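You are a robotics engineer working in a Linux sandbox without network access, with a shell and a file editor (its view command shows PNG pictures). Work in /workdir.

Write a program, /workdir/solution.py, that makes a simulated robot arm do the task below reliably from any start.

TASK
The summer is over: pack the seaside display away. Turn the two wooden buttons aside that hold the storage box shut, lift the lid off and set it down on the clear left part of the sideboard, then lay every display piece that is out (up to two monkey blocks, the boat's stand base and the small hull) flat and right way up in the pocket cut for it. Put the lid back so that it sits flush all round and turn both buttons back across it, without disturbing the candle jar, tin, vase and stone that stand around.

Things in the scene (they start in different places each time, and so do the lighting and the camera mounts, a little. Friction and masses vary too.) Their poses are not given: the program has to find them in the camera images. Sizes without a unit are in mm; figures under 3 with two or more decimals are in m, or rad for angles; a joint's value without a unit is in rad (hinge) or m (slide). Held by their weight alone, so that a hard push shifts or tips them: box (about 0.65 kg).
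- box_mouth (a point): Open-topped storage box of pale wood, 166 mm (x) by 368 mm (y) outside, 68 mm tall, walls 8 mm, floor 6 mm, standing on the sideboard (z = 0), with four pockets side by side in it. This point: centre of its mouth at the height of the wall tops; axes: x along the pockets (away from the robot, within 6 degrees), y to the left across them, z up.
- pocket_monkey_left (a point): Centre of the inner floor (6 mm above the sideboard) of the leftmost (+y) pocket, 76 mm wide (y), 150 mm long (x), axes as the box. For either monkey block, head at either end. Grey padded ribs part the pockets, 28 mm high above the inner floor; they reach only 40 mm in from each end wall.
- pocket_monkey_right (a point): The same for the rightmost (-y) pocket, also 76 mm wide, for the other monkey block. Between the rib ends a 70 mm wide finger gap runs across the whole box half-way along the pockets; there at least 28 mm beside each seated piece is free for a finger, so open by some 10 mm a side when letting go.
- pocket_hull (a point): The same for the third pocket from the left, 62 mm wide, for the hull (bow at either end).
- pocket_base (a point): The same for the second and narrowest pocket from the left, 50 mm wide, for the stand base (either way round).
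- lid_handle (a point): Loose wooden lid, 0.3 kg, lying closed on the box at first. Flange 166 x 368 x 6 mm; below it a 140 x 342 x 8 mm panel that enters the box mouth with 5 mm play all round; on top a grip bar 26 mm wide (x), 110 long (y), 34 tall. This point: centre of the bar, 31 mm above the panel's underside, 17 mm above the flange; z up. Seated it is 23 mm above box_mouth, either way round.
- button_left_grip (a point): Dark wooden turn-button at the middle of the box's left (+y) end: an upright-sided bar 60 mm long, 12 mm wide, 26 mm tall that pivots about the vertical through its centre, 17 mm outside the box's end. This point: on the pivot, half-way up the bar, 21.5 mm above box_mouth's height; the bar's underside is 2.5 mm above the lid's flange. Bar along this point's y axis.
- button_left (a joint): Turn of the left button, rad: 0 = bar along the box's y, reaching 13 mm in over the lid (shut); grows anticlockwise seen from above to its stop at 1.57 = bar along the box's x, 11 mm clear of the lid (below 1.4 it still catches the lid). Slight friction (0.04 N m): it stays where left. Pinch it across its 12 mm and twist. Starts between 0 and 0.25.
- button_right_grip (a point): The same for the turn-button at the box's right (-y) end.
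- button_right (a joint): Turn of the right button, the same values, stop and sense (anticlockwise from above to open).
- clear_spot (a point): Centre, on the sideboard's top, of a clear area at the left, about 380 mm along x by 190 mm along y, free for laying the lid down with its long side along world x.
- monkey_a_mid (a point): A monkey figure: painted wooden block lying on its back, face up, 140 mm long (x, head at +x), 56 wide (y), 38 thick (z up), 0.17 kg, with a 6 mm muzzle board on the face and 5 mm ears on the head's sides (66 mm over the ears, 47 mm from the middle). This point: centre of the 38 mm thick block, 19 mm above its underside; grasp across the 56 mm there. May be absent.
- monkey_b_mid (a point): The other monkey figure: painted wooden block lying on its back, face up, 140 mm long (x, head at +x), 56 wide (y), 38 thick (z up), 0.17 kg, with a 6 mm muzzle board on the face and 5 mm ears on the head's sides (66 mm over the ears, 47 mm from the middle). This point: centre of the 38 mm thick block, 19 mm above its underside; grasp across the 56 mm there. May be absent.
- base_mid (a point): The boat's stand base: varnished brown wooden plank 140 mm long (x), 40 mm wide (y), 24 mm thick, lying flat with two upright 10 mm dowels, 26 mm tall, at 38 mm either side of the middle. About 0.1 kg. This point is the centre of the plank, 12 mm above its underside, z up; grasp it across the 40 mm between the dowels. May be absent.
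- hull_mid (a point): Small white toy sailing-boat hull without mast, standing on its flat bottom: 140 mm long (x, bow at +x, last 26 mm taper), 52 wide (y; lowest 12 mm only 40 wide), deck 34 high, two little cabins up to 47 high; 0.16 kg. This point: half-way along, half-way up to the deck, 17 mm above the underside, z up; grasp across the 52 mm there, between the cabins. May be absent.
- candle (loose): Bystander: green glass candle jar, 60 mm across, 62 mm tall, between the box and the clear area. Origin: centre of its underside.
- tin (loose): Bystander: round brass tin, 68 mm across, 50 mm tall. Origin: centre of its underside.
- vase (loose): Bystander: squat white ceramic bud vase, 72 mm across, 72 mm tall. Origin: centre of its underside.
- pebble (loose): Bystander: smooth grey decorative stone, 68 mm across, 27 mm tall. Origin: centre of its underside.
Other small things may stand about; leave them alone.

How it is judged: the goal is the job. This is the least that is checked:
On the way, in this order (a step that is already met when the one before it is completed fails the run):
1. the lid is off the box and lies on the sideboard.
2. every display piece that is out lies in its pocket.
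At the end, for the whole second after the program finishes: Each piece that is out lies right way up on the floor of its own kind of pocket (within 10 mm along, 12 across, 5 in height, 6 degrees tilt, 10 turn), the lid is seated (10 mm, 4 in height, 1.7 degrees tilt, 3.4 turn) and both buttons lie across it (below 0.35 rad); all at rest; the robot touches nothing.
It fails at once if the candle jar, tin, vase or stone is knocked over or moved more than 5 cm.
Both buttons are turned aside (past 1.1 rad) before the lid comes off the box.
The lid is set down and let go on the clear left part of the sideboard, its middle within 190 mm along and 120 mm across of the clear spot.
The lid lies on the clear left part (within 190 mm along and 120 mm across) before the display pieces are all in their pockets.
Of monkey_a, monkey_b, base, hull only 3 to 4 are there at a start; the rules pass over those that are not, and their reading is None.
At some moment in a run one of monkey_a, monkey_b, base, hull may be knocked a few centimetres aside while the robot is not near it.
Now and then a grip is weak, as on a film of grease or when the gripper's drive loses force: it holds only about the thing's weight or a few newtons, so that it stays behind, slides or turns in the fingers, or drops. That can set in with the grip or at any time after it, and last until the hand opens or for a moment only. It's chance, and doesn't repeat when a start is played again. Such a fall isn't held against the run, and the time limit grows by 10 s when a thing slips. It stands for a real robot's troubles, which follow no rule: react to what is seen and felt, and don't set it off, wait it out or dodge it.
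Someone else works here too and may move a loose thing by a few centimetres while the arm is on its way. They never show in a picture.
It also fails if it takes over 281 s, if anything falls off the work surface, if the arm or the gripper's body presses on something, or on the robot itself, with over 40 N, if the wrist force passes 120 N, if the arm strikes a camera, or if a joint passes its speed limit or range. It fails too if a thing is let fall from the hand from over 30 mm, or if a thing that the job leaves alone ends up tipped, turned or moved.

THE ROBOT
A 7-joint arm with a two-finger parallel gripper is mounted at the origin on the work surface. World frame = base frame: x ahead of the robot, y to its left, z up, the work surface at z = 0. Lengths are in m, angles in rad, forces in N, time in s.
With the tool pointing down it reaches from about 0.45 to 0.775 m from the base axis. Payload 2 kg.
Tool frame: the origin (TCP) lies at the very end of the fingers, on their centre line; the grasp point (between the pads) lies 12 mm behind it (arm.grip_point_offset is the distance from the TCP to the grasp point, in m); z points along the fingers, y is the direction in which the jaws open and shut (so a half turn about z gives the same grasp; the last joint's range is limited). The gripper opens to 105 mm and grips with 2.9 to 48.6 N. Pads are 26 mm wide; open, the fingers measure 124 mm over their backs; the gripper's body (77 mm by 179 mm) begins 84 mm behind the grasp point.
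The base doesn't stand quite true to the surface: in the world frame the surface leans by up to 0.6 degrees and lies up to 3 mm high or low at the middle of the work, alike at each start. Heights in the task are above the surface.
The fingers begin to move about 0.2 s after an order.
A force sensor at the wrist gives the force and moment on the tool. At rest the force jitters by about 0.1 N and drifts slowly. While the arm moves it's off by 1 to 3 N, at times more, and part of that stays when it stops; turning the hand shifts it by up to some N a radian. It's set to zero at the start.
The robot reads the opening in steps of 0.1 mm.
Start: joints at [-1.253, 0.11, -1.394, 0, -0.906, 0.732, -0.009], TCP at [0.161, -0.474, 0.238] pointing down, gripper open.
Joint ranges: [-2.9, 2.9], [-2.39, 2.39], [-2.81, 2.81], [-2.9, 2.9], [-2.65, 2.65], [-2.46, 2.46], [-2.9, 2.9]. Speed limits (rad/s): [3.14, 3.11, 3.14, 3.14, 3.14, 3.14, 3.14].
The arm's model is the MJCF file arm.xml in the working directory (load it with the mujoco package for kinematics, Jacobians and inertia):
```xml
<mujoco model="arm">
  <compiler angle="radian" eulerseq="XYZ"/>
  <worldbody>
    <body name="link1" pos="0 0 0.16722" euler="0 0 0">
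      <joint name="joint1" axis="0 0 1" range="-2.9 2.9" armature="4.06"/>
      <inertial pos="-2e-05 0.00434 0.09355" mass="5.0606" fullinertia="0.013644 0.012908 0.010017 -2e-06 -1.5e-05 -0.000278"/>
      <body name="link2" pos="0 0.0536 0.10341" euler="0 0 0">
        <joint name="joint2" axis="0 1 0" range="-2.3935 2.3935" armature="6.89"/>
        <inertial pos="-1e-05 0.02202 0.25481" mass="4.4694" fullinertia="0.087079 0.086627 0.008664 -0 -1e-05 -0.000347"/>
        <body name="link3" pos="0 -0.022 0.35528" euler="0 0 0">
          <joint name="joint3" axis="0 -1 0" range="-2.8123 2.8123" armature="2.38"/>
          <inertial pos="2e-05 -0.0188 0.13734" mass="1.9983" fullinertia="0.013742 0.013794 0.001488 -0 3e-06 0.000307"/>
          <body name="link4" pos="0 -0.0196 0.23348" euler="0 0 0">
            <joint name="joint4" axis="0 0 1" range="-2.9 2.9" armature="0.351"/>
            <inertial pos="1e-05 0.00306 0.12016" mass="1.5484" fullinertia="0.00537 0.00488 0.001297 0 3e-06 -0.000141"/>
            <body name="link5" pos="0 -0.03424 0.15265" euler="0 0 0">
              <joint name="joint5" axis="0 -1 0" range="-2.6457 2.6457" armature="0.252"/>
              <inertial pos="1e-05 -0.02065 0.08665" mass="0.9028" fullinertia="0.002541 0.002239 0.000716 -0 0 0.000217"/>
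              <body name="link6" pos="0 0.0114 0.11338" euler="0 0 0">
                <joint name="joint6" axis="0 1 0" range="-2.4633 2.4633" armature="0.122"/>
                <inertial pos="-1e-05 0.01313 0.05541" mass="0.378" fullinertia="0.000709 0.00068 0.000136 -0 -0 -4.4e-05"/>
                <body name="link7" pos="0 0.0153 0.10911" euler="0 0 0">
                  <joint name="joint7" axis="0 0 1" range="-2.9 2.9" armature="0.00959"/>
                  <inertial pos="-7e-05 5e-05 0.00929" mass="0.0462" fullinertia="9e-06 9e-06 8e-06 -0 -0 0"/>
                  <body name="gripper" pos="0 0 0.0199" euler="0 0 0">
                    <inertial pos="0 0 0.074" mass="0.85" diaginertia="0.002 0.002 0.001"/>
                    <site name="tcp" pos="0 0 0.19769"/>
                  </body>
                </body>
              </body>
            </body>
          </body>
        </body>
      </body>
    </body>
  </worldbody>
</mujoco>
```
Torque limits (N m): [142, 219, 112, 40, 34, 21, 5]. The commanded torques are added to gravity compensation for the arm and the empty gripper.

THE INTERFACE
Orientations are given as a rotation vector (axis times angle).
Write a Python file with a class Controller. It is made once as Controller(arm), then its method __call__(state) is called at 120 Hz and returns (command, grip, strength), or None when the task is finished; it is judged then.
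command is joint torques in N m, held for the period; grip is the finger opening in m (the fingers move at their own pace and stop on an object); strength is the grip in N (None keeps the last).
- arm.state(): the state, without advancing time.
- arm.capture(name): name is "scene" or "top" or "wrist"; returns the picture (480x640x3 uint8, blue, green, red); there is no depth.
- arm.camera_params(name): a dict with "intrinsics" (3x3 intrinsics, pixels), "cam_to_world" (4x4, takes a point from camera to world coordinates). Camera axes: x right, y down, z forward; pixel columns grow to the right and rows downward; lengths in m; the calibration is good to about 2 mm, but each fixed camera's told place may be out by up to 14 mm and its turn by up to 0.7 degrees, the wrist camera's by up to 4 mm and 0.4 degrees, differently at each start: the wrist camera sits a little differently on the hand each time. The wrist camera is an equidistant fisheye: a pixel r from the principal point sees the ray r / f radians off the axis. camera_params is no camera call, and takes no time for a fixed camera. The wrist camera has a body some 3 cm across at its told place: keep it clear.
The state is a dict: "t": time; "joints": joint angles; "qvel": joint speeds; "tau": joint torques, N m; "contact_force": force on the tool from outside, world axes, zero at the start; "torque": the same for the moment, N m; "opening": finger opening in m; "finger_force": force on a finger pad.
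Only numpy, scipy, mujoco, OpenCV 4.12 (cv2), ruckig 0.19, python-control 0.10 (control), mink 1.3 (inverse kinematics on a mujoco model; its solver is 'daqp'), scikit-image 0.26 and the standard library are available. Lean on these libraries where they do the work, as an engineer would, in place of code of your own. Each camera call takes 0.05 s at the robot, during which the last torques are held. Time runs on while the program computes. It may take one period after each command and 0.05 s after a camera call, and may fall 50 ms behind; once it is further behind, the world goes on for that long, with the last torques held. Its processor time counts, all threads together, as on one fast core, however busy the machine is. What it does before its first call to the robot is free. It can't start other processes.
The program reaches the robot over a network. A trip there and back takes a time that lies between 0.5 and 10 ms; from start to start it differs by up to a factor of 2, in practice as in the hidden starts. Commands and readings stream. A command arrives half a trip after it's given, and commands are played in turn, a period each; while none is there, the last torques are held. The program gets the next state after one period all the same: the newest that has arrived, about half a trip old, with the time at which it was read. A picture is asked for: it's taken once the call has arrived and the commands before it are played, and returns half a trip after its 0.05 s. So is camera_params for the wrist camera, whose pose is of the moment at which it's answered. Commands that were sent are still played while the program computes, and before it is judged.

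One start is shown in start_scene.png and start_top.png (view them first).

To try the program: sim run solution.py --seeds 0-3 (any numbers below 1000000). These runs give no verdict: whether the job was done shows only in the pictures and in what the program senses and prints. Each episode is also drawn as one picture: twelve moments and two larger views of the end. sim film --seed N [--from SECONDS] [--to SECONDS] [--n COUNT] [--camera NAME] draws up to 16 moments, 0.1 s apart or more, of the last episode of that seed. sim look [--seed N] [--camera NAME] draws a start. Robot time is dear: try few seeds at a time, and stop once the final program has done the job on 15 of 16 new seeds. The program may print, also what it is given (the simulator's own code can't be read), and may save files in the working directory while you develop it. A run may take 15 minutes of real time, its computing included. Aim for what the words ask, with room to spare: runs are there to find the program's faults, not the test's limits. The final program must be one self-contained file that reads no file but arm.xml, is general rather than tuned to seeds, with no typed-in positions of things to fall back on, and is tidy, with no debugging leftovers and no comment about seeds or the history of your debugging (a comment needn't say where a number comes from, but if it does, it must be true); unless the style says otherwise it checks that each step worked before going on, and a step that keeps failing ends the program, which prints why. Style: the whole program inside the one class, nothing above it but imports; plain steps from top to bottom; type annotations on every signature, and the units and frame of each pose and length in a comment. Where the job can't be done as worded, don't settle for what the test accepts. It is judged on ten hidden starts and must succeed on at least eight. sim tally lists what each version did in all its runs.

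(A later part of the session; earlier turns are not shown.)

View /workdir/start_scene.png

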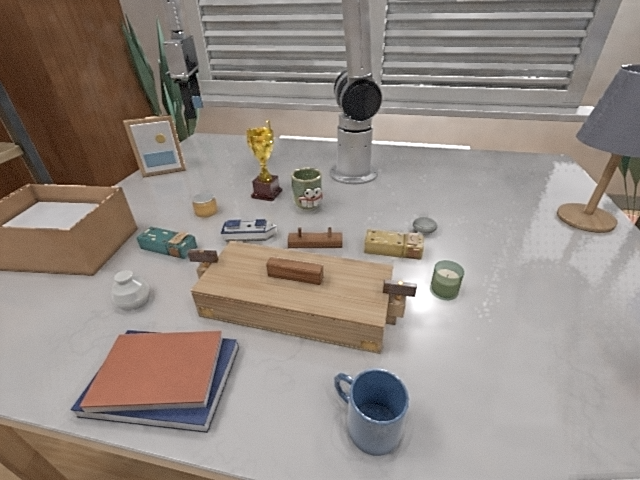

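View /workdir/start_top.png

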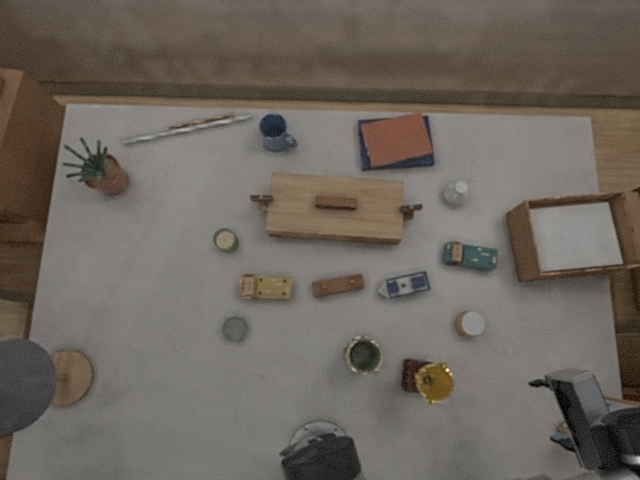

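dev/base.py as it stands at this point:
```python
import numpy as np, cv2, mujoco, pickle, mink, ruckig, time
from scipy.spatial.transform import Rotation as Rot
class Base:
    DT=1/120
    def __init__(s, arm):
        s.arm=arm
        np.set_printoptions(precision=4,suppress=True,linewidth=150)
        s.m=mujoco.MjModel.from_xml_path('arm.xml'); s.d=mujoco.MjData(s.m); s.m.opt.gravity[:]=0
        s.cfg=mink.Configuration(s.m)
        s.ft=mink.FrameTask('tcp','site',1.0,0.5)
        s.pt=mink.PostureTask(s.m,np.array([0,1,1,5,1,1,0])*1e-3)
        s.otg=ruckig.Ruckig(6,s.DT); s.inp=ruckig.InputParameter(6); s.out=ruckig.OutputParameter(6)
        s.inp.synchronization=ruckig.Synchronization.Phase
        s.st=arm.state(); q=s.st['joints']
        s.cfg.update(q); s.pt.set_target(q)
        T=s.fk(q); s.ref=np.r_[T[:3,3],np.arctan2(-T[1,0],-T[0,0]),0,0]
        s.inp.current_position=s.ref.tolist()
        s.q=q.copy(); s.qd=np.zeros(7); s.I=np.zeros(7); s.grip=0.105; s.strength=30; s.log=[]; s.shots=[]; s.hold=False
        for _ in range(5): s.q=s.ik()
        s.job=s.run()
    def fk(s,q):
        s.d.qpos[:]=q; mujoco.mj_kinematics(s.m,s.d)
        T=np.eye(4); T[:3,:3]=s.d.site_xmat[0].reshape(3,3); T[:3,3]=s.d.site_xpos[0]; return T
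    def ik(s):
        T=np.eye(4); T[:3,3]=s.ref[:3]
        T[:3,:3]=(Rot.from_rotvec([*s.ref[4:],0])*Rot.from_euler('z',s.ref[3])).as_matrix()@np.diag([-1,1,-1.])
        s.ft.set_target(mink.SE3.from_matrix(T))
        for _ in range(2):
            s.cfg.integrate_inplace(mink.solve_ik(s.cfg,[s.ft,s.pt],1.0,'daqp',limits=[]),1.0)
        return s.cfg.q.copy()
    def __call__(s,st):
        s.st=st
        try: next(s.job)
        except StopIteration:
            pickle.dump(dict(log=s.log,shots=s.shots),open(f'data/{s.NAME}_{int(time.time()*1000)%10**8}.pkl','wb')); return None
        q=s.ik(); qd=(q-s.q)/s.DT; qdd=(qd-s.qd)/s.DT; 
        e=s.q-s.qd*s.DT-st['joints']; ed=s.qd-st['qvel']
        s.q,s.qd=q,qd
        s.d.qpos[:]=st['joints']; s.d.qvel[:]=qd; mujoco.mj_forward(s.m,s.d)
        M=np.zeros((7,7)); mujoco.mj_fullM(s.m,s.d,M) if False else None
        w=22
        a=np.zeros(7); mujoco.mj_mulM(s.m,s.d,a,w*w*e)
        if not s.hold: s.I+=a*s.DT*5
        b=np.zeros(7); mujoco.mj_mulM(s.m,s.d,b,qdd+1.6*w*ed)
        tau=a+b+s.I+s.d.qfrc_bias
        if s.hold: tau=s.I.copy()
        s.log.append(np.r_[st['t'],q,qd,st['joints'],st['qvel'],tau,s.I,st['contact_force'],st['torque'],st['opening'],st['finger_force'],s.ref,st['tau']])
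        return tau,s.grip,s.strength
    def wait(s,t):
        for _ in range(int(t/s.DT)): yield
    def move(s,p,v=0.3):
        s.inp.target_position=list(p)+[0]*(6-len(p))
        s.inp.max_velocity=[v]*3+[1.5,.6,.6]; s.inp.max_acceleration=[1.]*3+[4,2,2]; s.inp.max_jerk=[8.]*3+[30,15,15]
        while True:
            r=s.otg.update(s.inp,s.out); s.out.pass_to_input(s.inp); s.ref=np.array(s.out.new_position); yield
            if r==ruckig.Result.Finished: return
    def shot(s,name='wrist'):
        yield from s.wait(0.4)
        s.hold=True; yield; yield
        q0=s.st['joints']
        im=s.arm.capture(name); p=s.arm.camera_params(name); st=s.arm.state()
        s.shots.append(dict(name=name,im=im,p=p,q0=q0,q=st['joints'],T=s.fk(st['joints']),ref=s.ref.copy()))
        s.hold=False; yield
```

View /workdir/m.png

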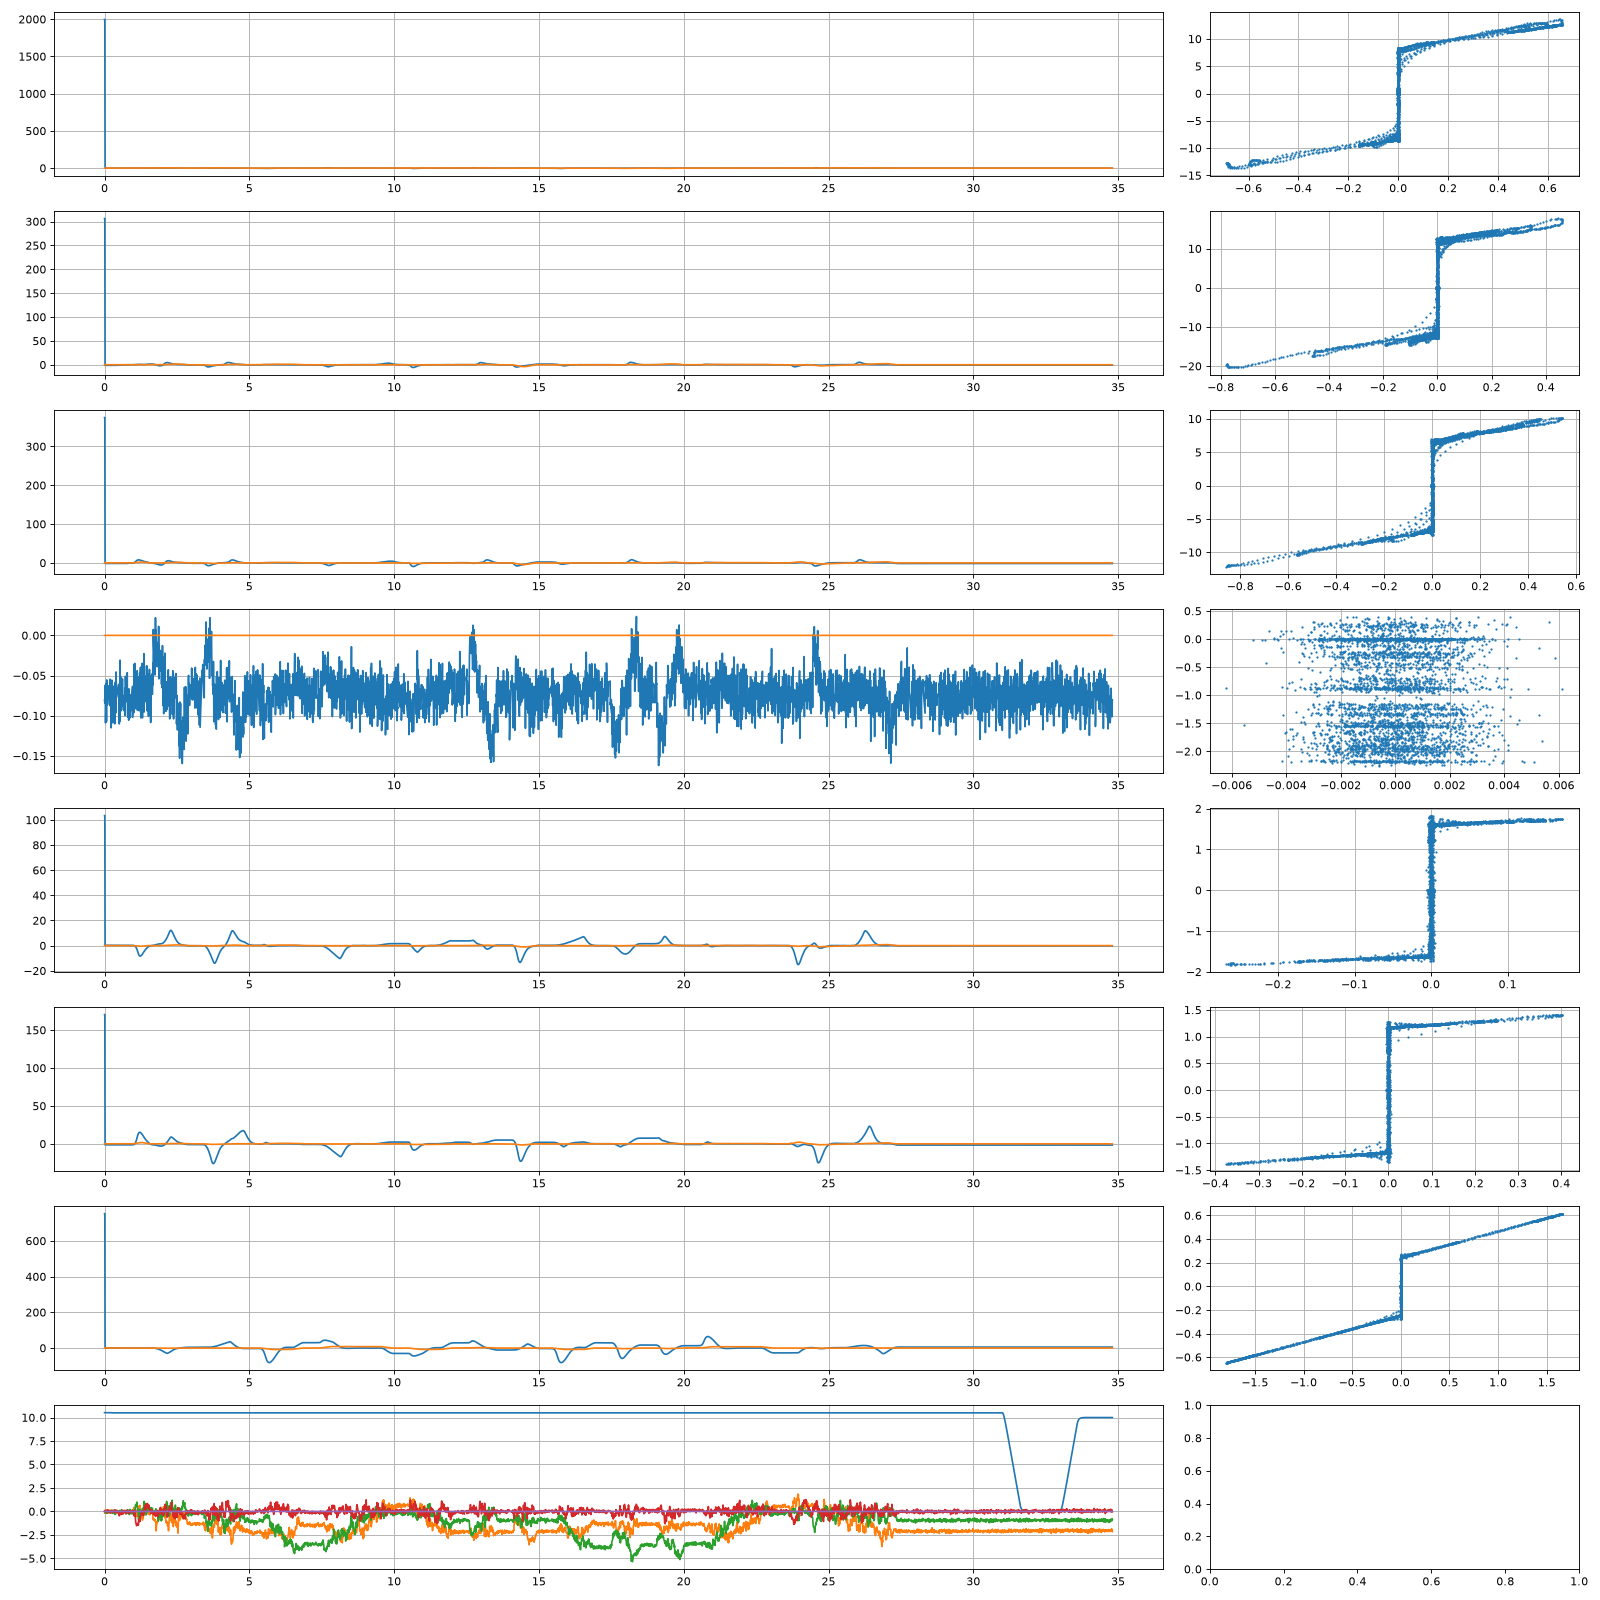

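```bash
cd /workdir; cat > dev/z.py <<'E'
import pickle,glob,sys,numpy as np,cv2,os
f=max(glob.glob('data/p1_*.pkl'),key=os.path.getmtime); D=pickle.load(open(f,'rb'))
ims=[s['im'] for s in D['shots'] if s['name']=='wrist']
c=[(7,230,50),(8,220,50),(9,200,50),(10,150,90),(5,190,30),(7,440,100)]
o=[cv2.resize(ims[i][y:y+200,x:x+200],None,fx=3,fy=3,interpolation=cv2.INTER_CUBIC) for i,x,y in c]
cv2.imwrite('m.png',cv2.convertScaleAbs(np.vstack([np.hstack(o[:3]),np.hstack(o[3:])]),alpha=1.4))
ims=[cv2.imread(f'pics/look_{s}.png') for s in range(1,10)]
cv2.imwrite('m2.png',cv2.convertScaleAbs(np.vstack([np.hstack([cv2.resize(a[160:320,200:520],None,fx=2,fy=2,interpolation=cv2.INTER_CUBIC) for a in ims[i*3:i*3+3]]) for i in range(3)]),alpha=1.5))
E
python dev/z.py
```

View /workdir/m.png

View /workdir/m2.png

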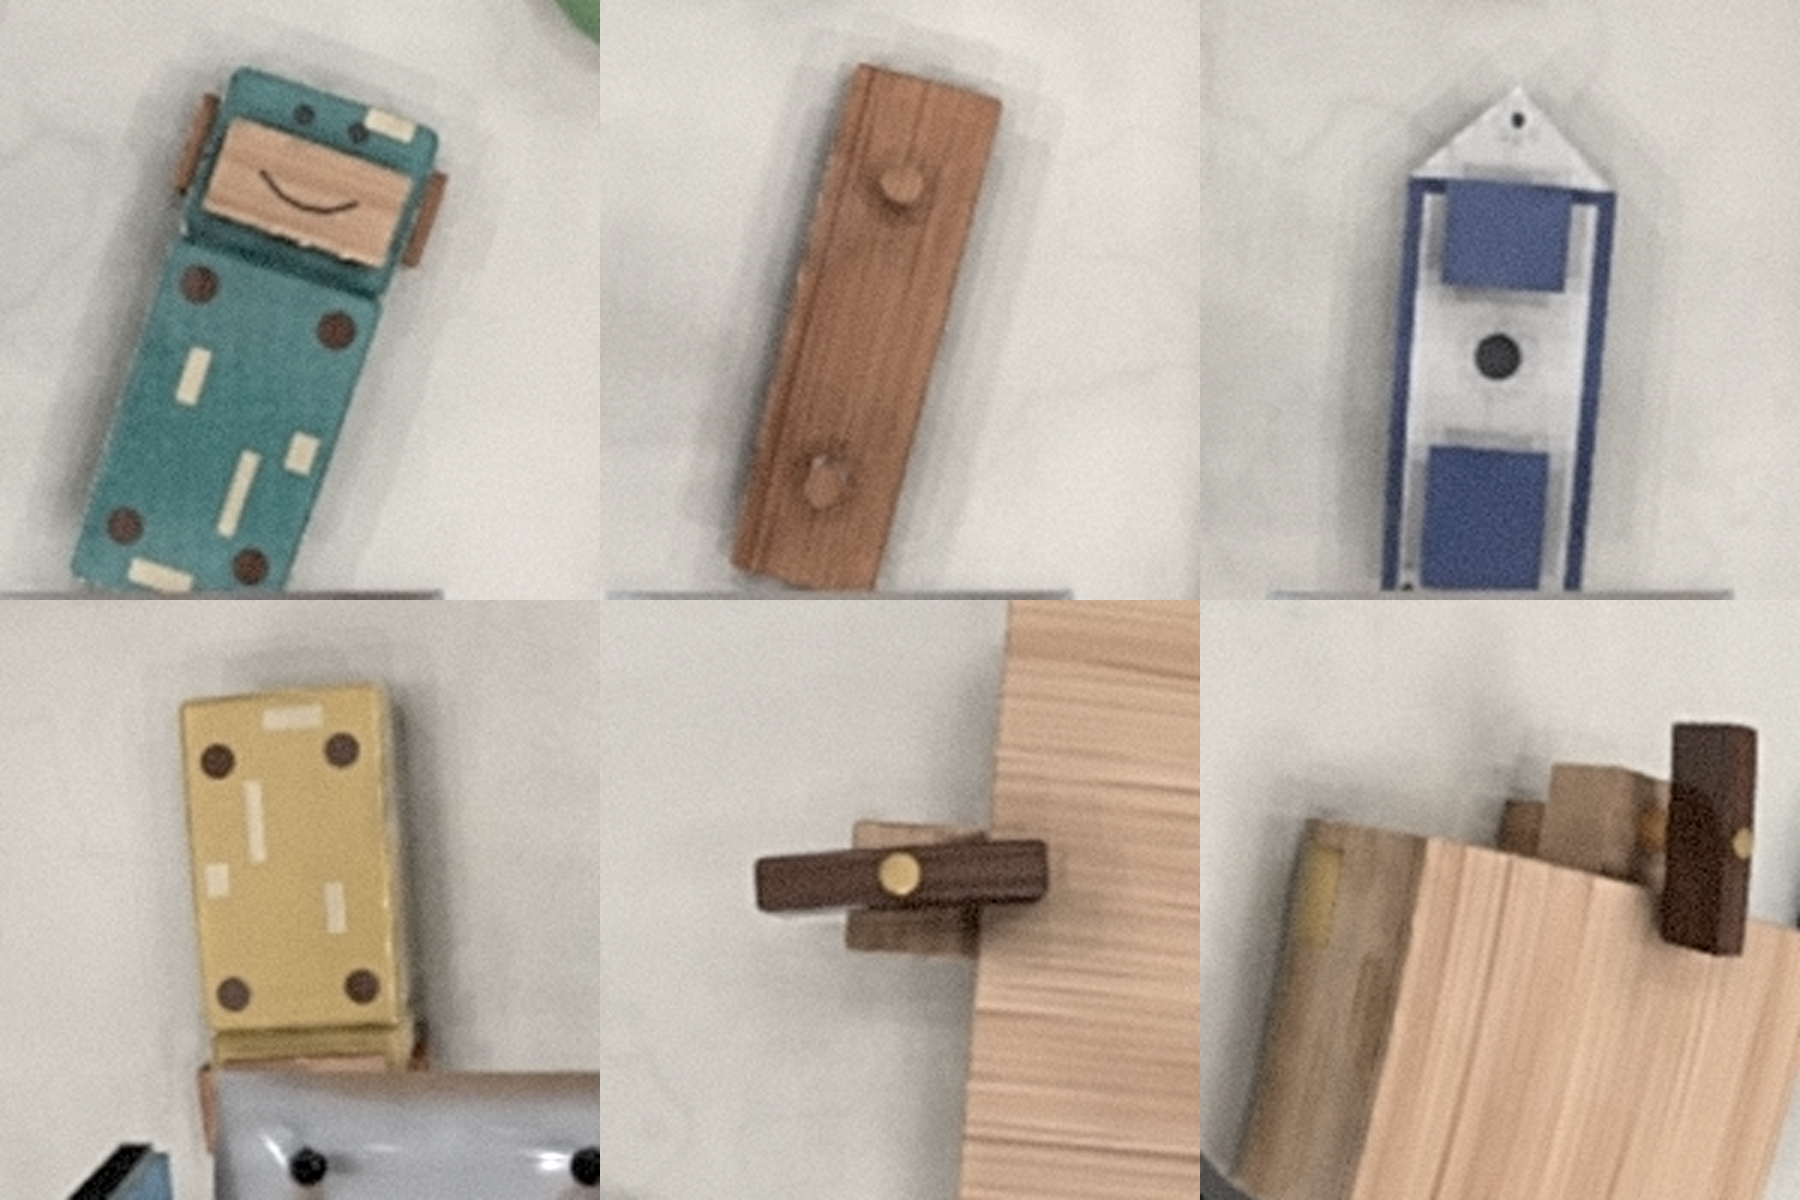

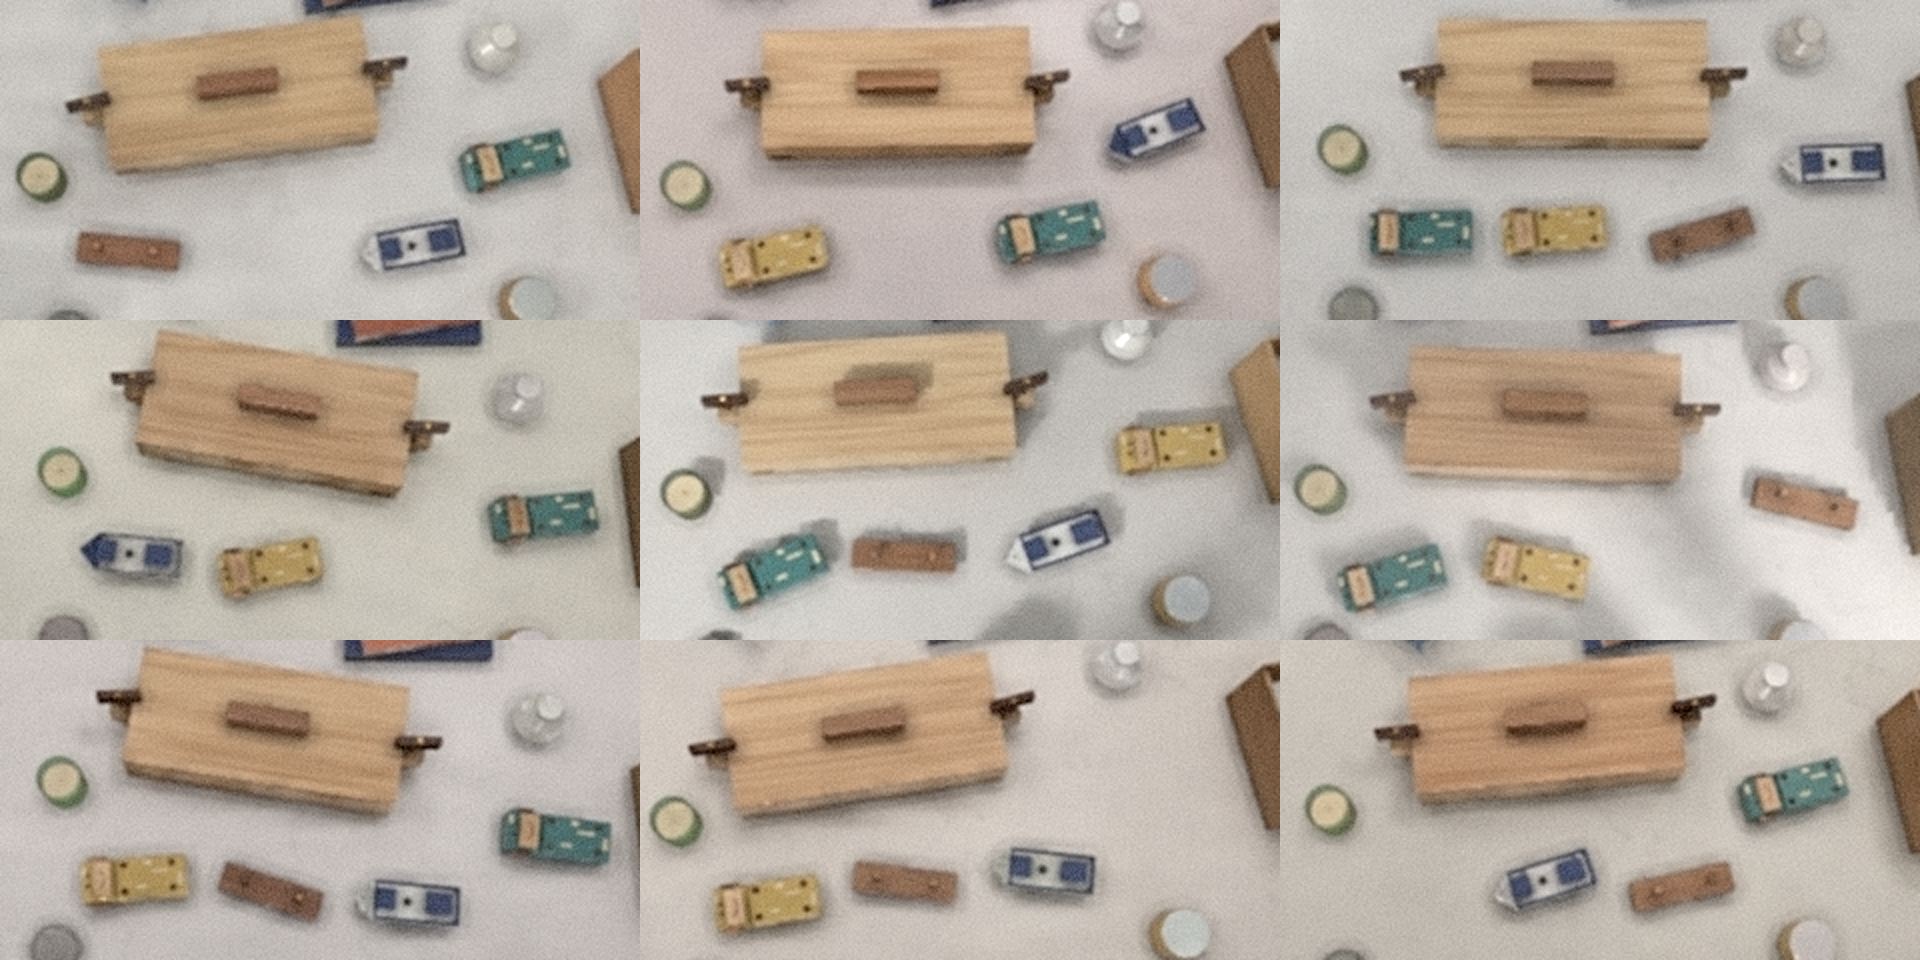

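```bash
cd /workdir; for s in 1 2 3 4 5 6; do sim look --seed $s --camera wrist >/dev/null; done; python -c "
import cv2,numpy as np
ims=[cv2.imread(f'pics/look_{s}.png') for s in range(1,7)]
cv2.imwrite('m.png',np.vstack([np.hstack(ims[i*3:i*3+3]) for i in range(2)]))"
```

View /workdir/m.png

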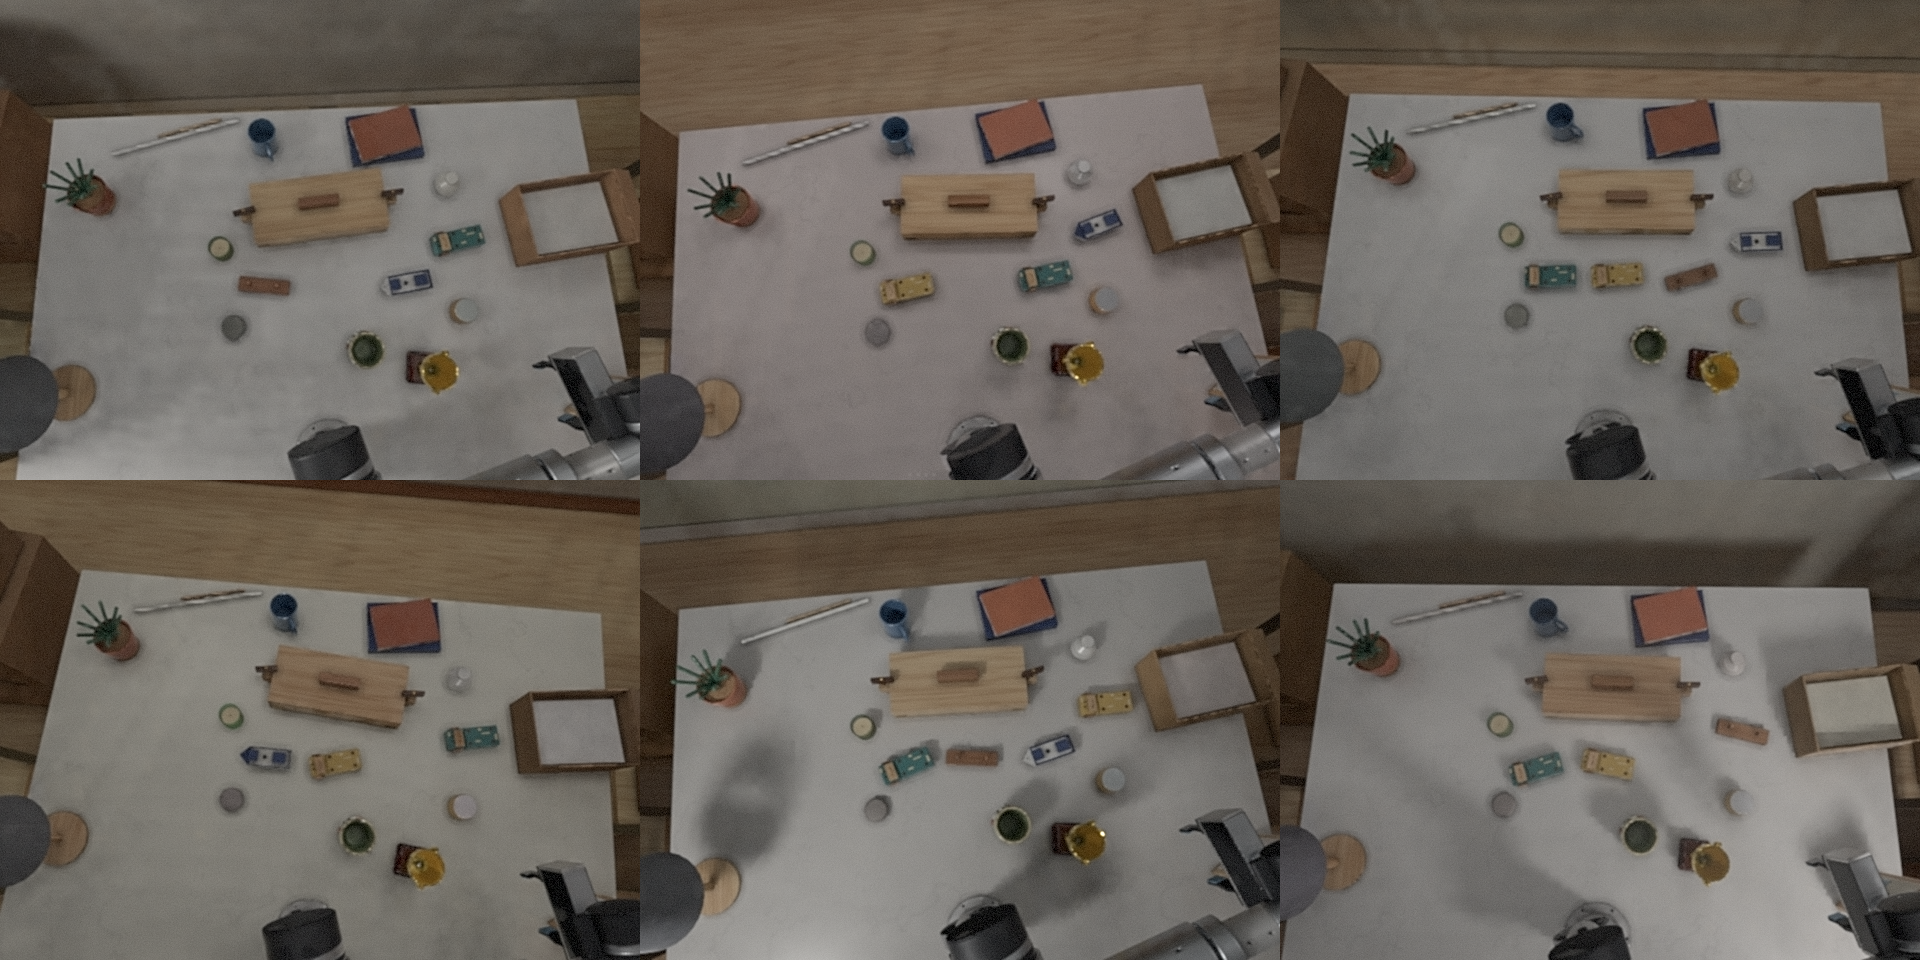

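```bash
cd /workdir; sim look --seed 1 --camera wrist; python - <<'E'
s=open('dev/base.py').read()
a=s.index("        M=np.zeros((7,7))"); b=s.index("        s.log.append")
s=s[:a]+'''        w=s.W
        a=np.zeros(7); mujoco.mj_mulM(s.m,s.d,a,w*w*e); a+=s.KX*e
        b=np.zeros(7); mujoco.mj_mulM(s.m,s.d,b,qdd+s.Z*w*ed)
        sg=np.tanh((qd+s.KE*e)/s.V0)
        if not s.hold:
            s.I+=a*s.DT*s.KI; s.I=np.clip(s.I,-s.FC,s.FC)
        tau=a+b+s.I+s.d.qfrc_bias+s.FC*s.FF*sg+s.FV*qd
        if s.hold: tau=np.zeros(7)
'''+s[b:]
s=s.replace("    DT=1/120\n","    DT=1/120; W=22; Z=1.6; KE=10; V0=np.array([1,1,1,2,2,2,3])*.006; KI=3; FF=.9; KX=np.array([0,0,0,0,0,0,5.]); FC=np.array([8,11.8,6.4,2,1.6,1.17,.245]); FV=np.array([7.5,10,6.5,1,.7,.6,.225])\n")
open('dev/base.py','w').write(s)
E
cat > dev/loc.py <<'E'
import sys; sys.path.insert(0,'dev')
from base import *
import collections
class Arm:
    def __init__(s,fs,dl):
        s.m=mujoco.MjModel.from_xml_path('arm.xml'); s.m.opt.gravity[:]=0; s.m.opt.timestep=1/1200; s.m.opt.integrator=3
        s.m.dof_frictionloss[:]=Base.FC*fs; s.m.dof_damping[:]=Base.FV*fs; s.m.dof_solref[:]=[.002,1]; s.m.dof_solimp[:,:2]=[.999,.9999]
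        s.d=mujoco.MjData(s.m); s.d.qpos[:]=[-1.253,.11,-1.394,0,-.906,.732,-.009]; s.r=np.random.default_rng(0)
    def state(s): return dict(t=s.d.time,joints=s.d.qpos+s.r.normal(0,2e-5,7),qvel=s.d.qvel+s.r.normal(0,.0017,7),tau=np.zeros(7),contact_force=np.zeros(3),torque=np.zeros(3),opening=.1,finger_force=0)
class C(Base):
    NAME='loc'
    def run(s):
        s.err=[];s.me=[]
        for p,v in (([.42,-.36,.3,-.6],.3),([.56,-.04,.2,0],.3),([.56,-.04,.1,0],.1),([.562,-.038,.1,0.02],.1),([.562,-.038,.06,0.02],.03),([.6,.14,.1,1.57],.3),([.6,.14,.1,0],.3),([.6,.04,.2,0,.3,0],.3)):
            mx=0
            for _ in s.move(p,v):
                mx=max(mx,np.linalg.norm(s.fk(s.arm.d.qpos)[:3,3]-s.ref[:3]) if v>.1 else np.linalg.norm(s.fk(s.arm.d.qpos)[:2,3]-s.ref[:2])); yield
            yield from s.wait(.25)
            s.err.append([np.linalg.norm(s.fk(s.arm.d.qpos)[:3,3]-s.ref[:3])*1e3,(s.q-s.arm.d.qpos)[6]*1e3,mx*1e3,np.abs(s.arm.d.qvel).max()*1e3])
        s.log=[]; s.done=True; yield
def test(fs,dl,**k):
    arm=Arm(fs,dl); c=C(arm); c.__dict__.update(k); c.done=False; Q=collections.deque([np.zeros(7)]*dl)
    while not c.done:
        tau=c(arm.state())[0]
        for i in range(10):
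            Q.append(tau); arm.d.qfrc_applied[:]=Q.popleft(); mujoco.mj_step(arm.m,arm.d)
    e=np.abs(c.err); print(fs,dl,k,'final mm',e[:,0].max().round(2),'q7',e[:,1].max().round(1),'track',e[:,2].round(1),'vel',e[:,3].max().round(1))
if __name__=='__main__':
  for k in (dict(),dict(KE=20),dict(KE=5),dict(W=26,KE=10,Z=1.4)):
    for fs,dl in ((1,6),(1,24),(.7,24),(1.3,12)): test(fs,dl,**k)
E
python dev/loc.py
```

```text
picture: /workdir/pics/look_16.png
1 6 {} final mm 0.75 q7 4.5 track [5.9 5.9 1.  0.9 0.6 3.3 0.5 5. ] vel 14.7
1 24 {} final mm 0.79 q7 4.4 track [5.9 5.9 1.  1.4 0.6 3.1 0.4 5.3] vel 14.3
0.7 24 {} final mm 0.97 q7 3.1 track [5.7 5.9 0.6 0.9 1.  2.6 0.3 5. ] vel 6.7
1.3 12 {} final mm 0.94 q7 13.6 track [6.5 6.4 1.4 1.4 1.  4.2 0.9 5.2] vel 37.4
1 6 {'KE': 20} final mm 0.58 q7 3.1 track [5.9 5.9 0.8 0.7 0.3 2.6 0.3 5. ] vel 11.8
1 24 {'KE': 20} final mm 0.55 q7 3.0 track [5.9 5.9 0.7 0.9 0.3 2.7 0.2 5.2] vel 11.0
0.7 24 {'KE': 20} final mm 0.6 q7 8.9 track [5.7 6.  0.4 0.7 0.4 3.3 1.  4.9] vel 381.6
1.3 12 {'KE': 20} final mm 1.03 q7 10.4 track [6.5 6.4 1.2 1.4 0.9 4.  1.  5.2] vel 38.4
1 6 {'KE': 5} final mm 0.89 q7 6.6 track [5.9 5.9 1.1 1.  0.9 3.6 0.7 4.9] vel 16.3
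1 24 {'KE': 5} final mm 1.1 q7 6.5 track [5.9 5.9 1.1 1.6 1.  3.4 0.8 5.4] vel 14.6
0.7 24 {'KE': 5} final mm 1.1 q7 4.3 track [5.7 5.9 0.8 1.4 1.2 2.8 0.6 5. ] vel 15.2
1.3 12 {'KE': 5} final mm 0.89 q7 14.8 track [6.5 6.3 1.4 1.5 1.2 4.3 0.7 5.4] vel 3.0
1 6 {'W': 26, 'KE': 10, 'Z': 1.4} final mm 0.65 q7 4.0 track [5.8 5.9 1.  0.8 0.5 2.9 0.4 4.9] vel 10.6
1 24 {'W': 26, 'KE': 10, 'Z': 1.4} final mm 0.65 q7 3.8 track [5.8 5.9 1.1 1.3 0.4 3.  0.3 5.2] vel 9.3
0.7 24 {'W': 26, 'KE': 10, 'Z': 1.4} final mm 0.62 q7 2.8 track [5.8 5.9 0.7 0.9 0.7 2.7 0.2 4.9] vel 10.3
1.3 12 {'W': 26, 'KE': 10, 'Z': 1.4} final mm 0.72 q7 9.9 track [6.2 6.1 1.3 1.2 0.7 3.3 0.5 5.1] vel 36.5
```

```bash
cd /workdir; sed -i 's/W=22; Z=1.6; KE=10/W=24; Z=1.5; KE=12/' dev/base.py; cat dev/base.py > dev/p2.py; cat >> dev/p2.py <<'E'
class Controller(Base):
    NAME='p2'
    def run(s):
        yield from s.shot('top'); yield from s.shot('scene')
        yield from s.move([s.ref[0]+.05,s.ref[1],0.30,s.ref[3]])
        yield from s.move([0.45,-0.04,0.30,0]); yield from s.shot()
        for p in ([.55,-.04,.24,0],[.62,-.12,.26,1.57,.3,0],[.62,.04,.26,-1.57,-.3,0],[.58,.15,.15,0],[.58,-.24,.15,0]):
            yield from s.move(p); yield from s.shot()
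E
sim run dev/p2.py --seeds 2,5,6 2>&1 | tail -12; python - <<'E'
import pickle,glob,numpy as np,cv2
np.set_printoptions(precision=4,suppress=True,linewidth=170)
rows=[]
for f in sorted(glob.glob('data/p2_*.pkl')):
    S=[s for s in pickle.load(open(f,'rb'))['shots'] if s['name']=='wrist']
    print(f,S[0]['p']['intrinsics'].ravel()[[0,2,5]],(np.linalg.inv(S[0]['T'])@S[0]['p']['cam_to_world'])[:3,3],[round(np.linalg.norm(s['T'][:3,3]-s['ref'][:3])*1e3,2) for s in S])
    rows.append(np.hstack([S[i]['im'] for i in (0,2,3)]))
cv2.imwrite('m.png',np.vstack(rows))
E
```

View /workdir/m.png

```text
seed 2: ran (15.87 s)
  peaks (forces smoothed over 0.04 s; joint_speed as a share of its limit): {'wrist_N': 1.1, 'joint_speed': 0.56}
seed 5: ran (15.94 s, 0.07 s of it while the program computed)
  peaks (forces smoothed over 0.04 s; joint_speed as a share of its limit): {'wrist_N': 1.11, 'joint_speed': 0.56}
seed 6: ran (15.92 s, 0.05 s of it while the program computed)
  peaks (forces smoothed over 0.04 s; joint_speed as a share of its limit): {'wrist_N': 1.1, 'joint_speed': 0.56}
seed 2 drawn, picture: /workdir/pics/film_6_2.png
seed 5 drawn, picture: /workdir/pics/film_6_5.png
seed 6 drawn, picture: /workdir/pics/film_6_6.png
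3 run
data/p2_17447853.pkl [372.1824 314.841  240.132 ] [-0.0696 -0.0043 -0.1773] [np.float64(0.14), np.float64(0.17), np.float64(0.1), np.float64(0.22), np.float64(0.52), np.float64(0.14)]
data/p2_17447864.pkl [372.1824 314.841  240.132 ] [-0.0696 -0.0043 -0.1773] [np.float64(0.14), np.float64(0.11), np.float64(0.09), np.float64(0.24), np.float64(0.49), np.float64(0.16)]
data/p2_17447897.pkl [372.1824 314.841  240.132 ] [-0.0696 -0.0043 -0.1773] [np.float64(0.1), np.float64(0.14), np.float64(0.11), np.float64(0.26), np.float64(0.54), np.float64(0.18)]
```

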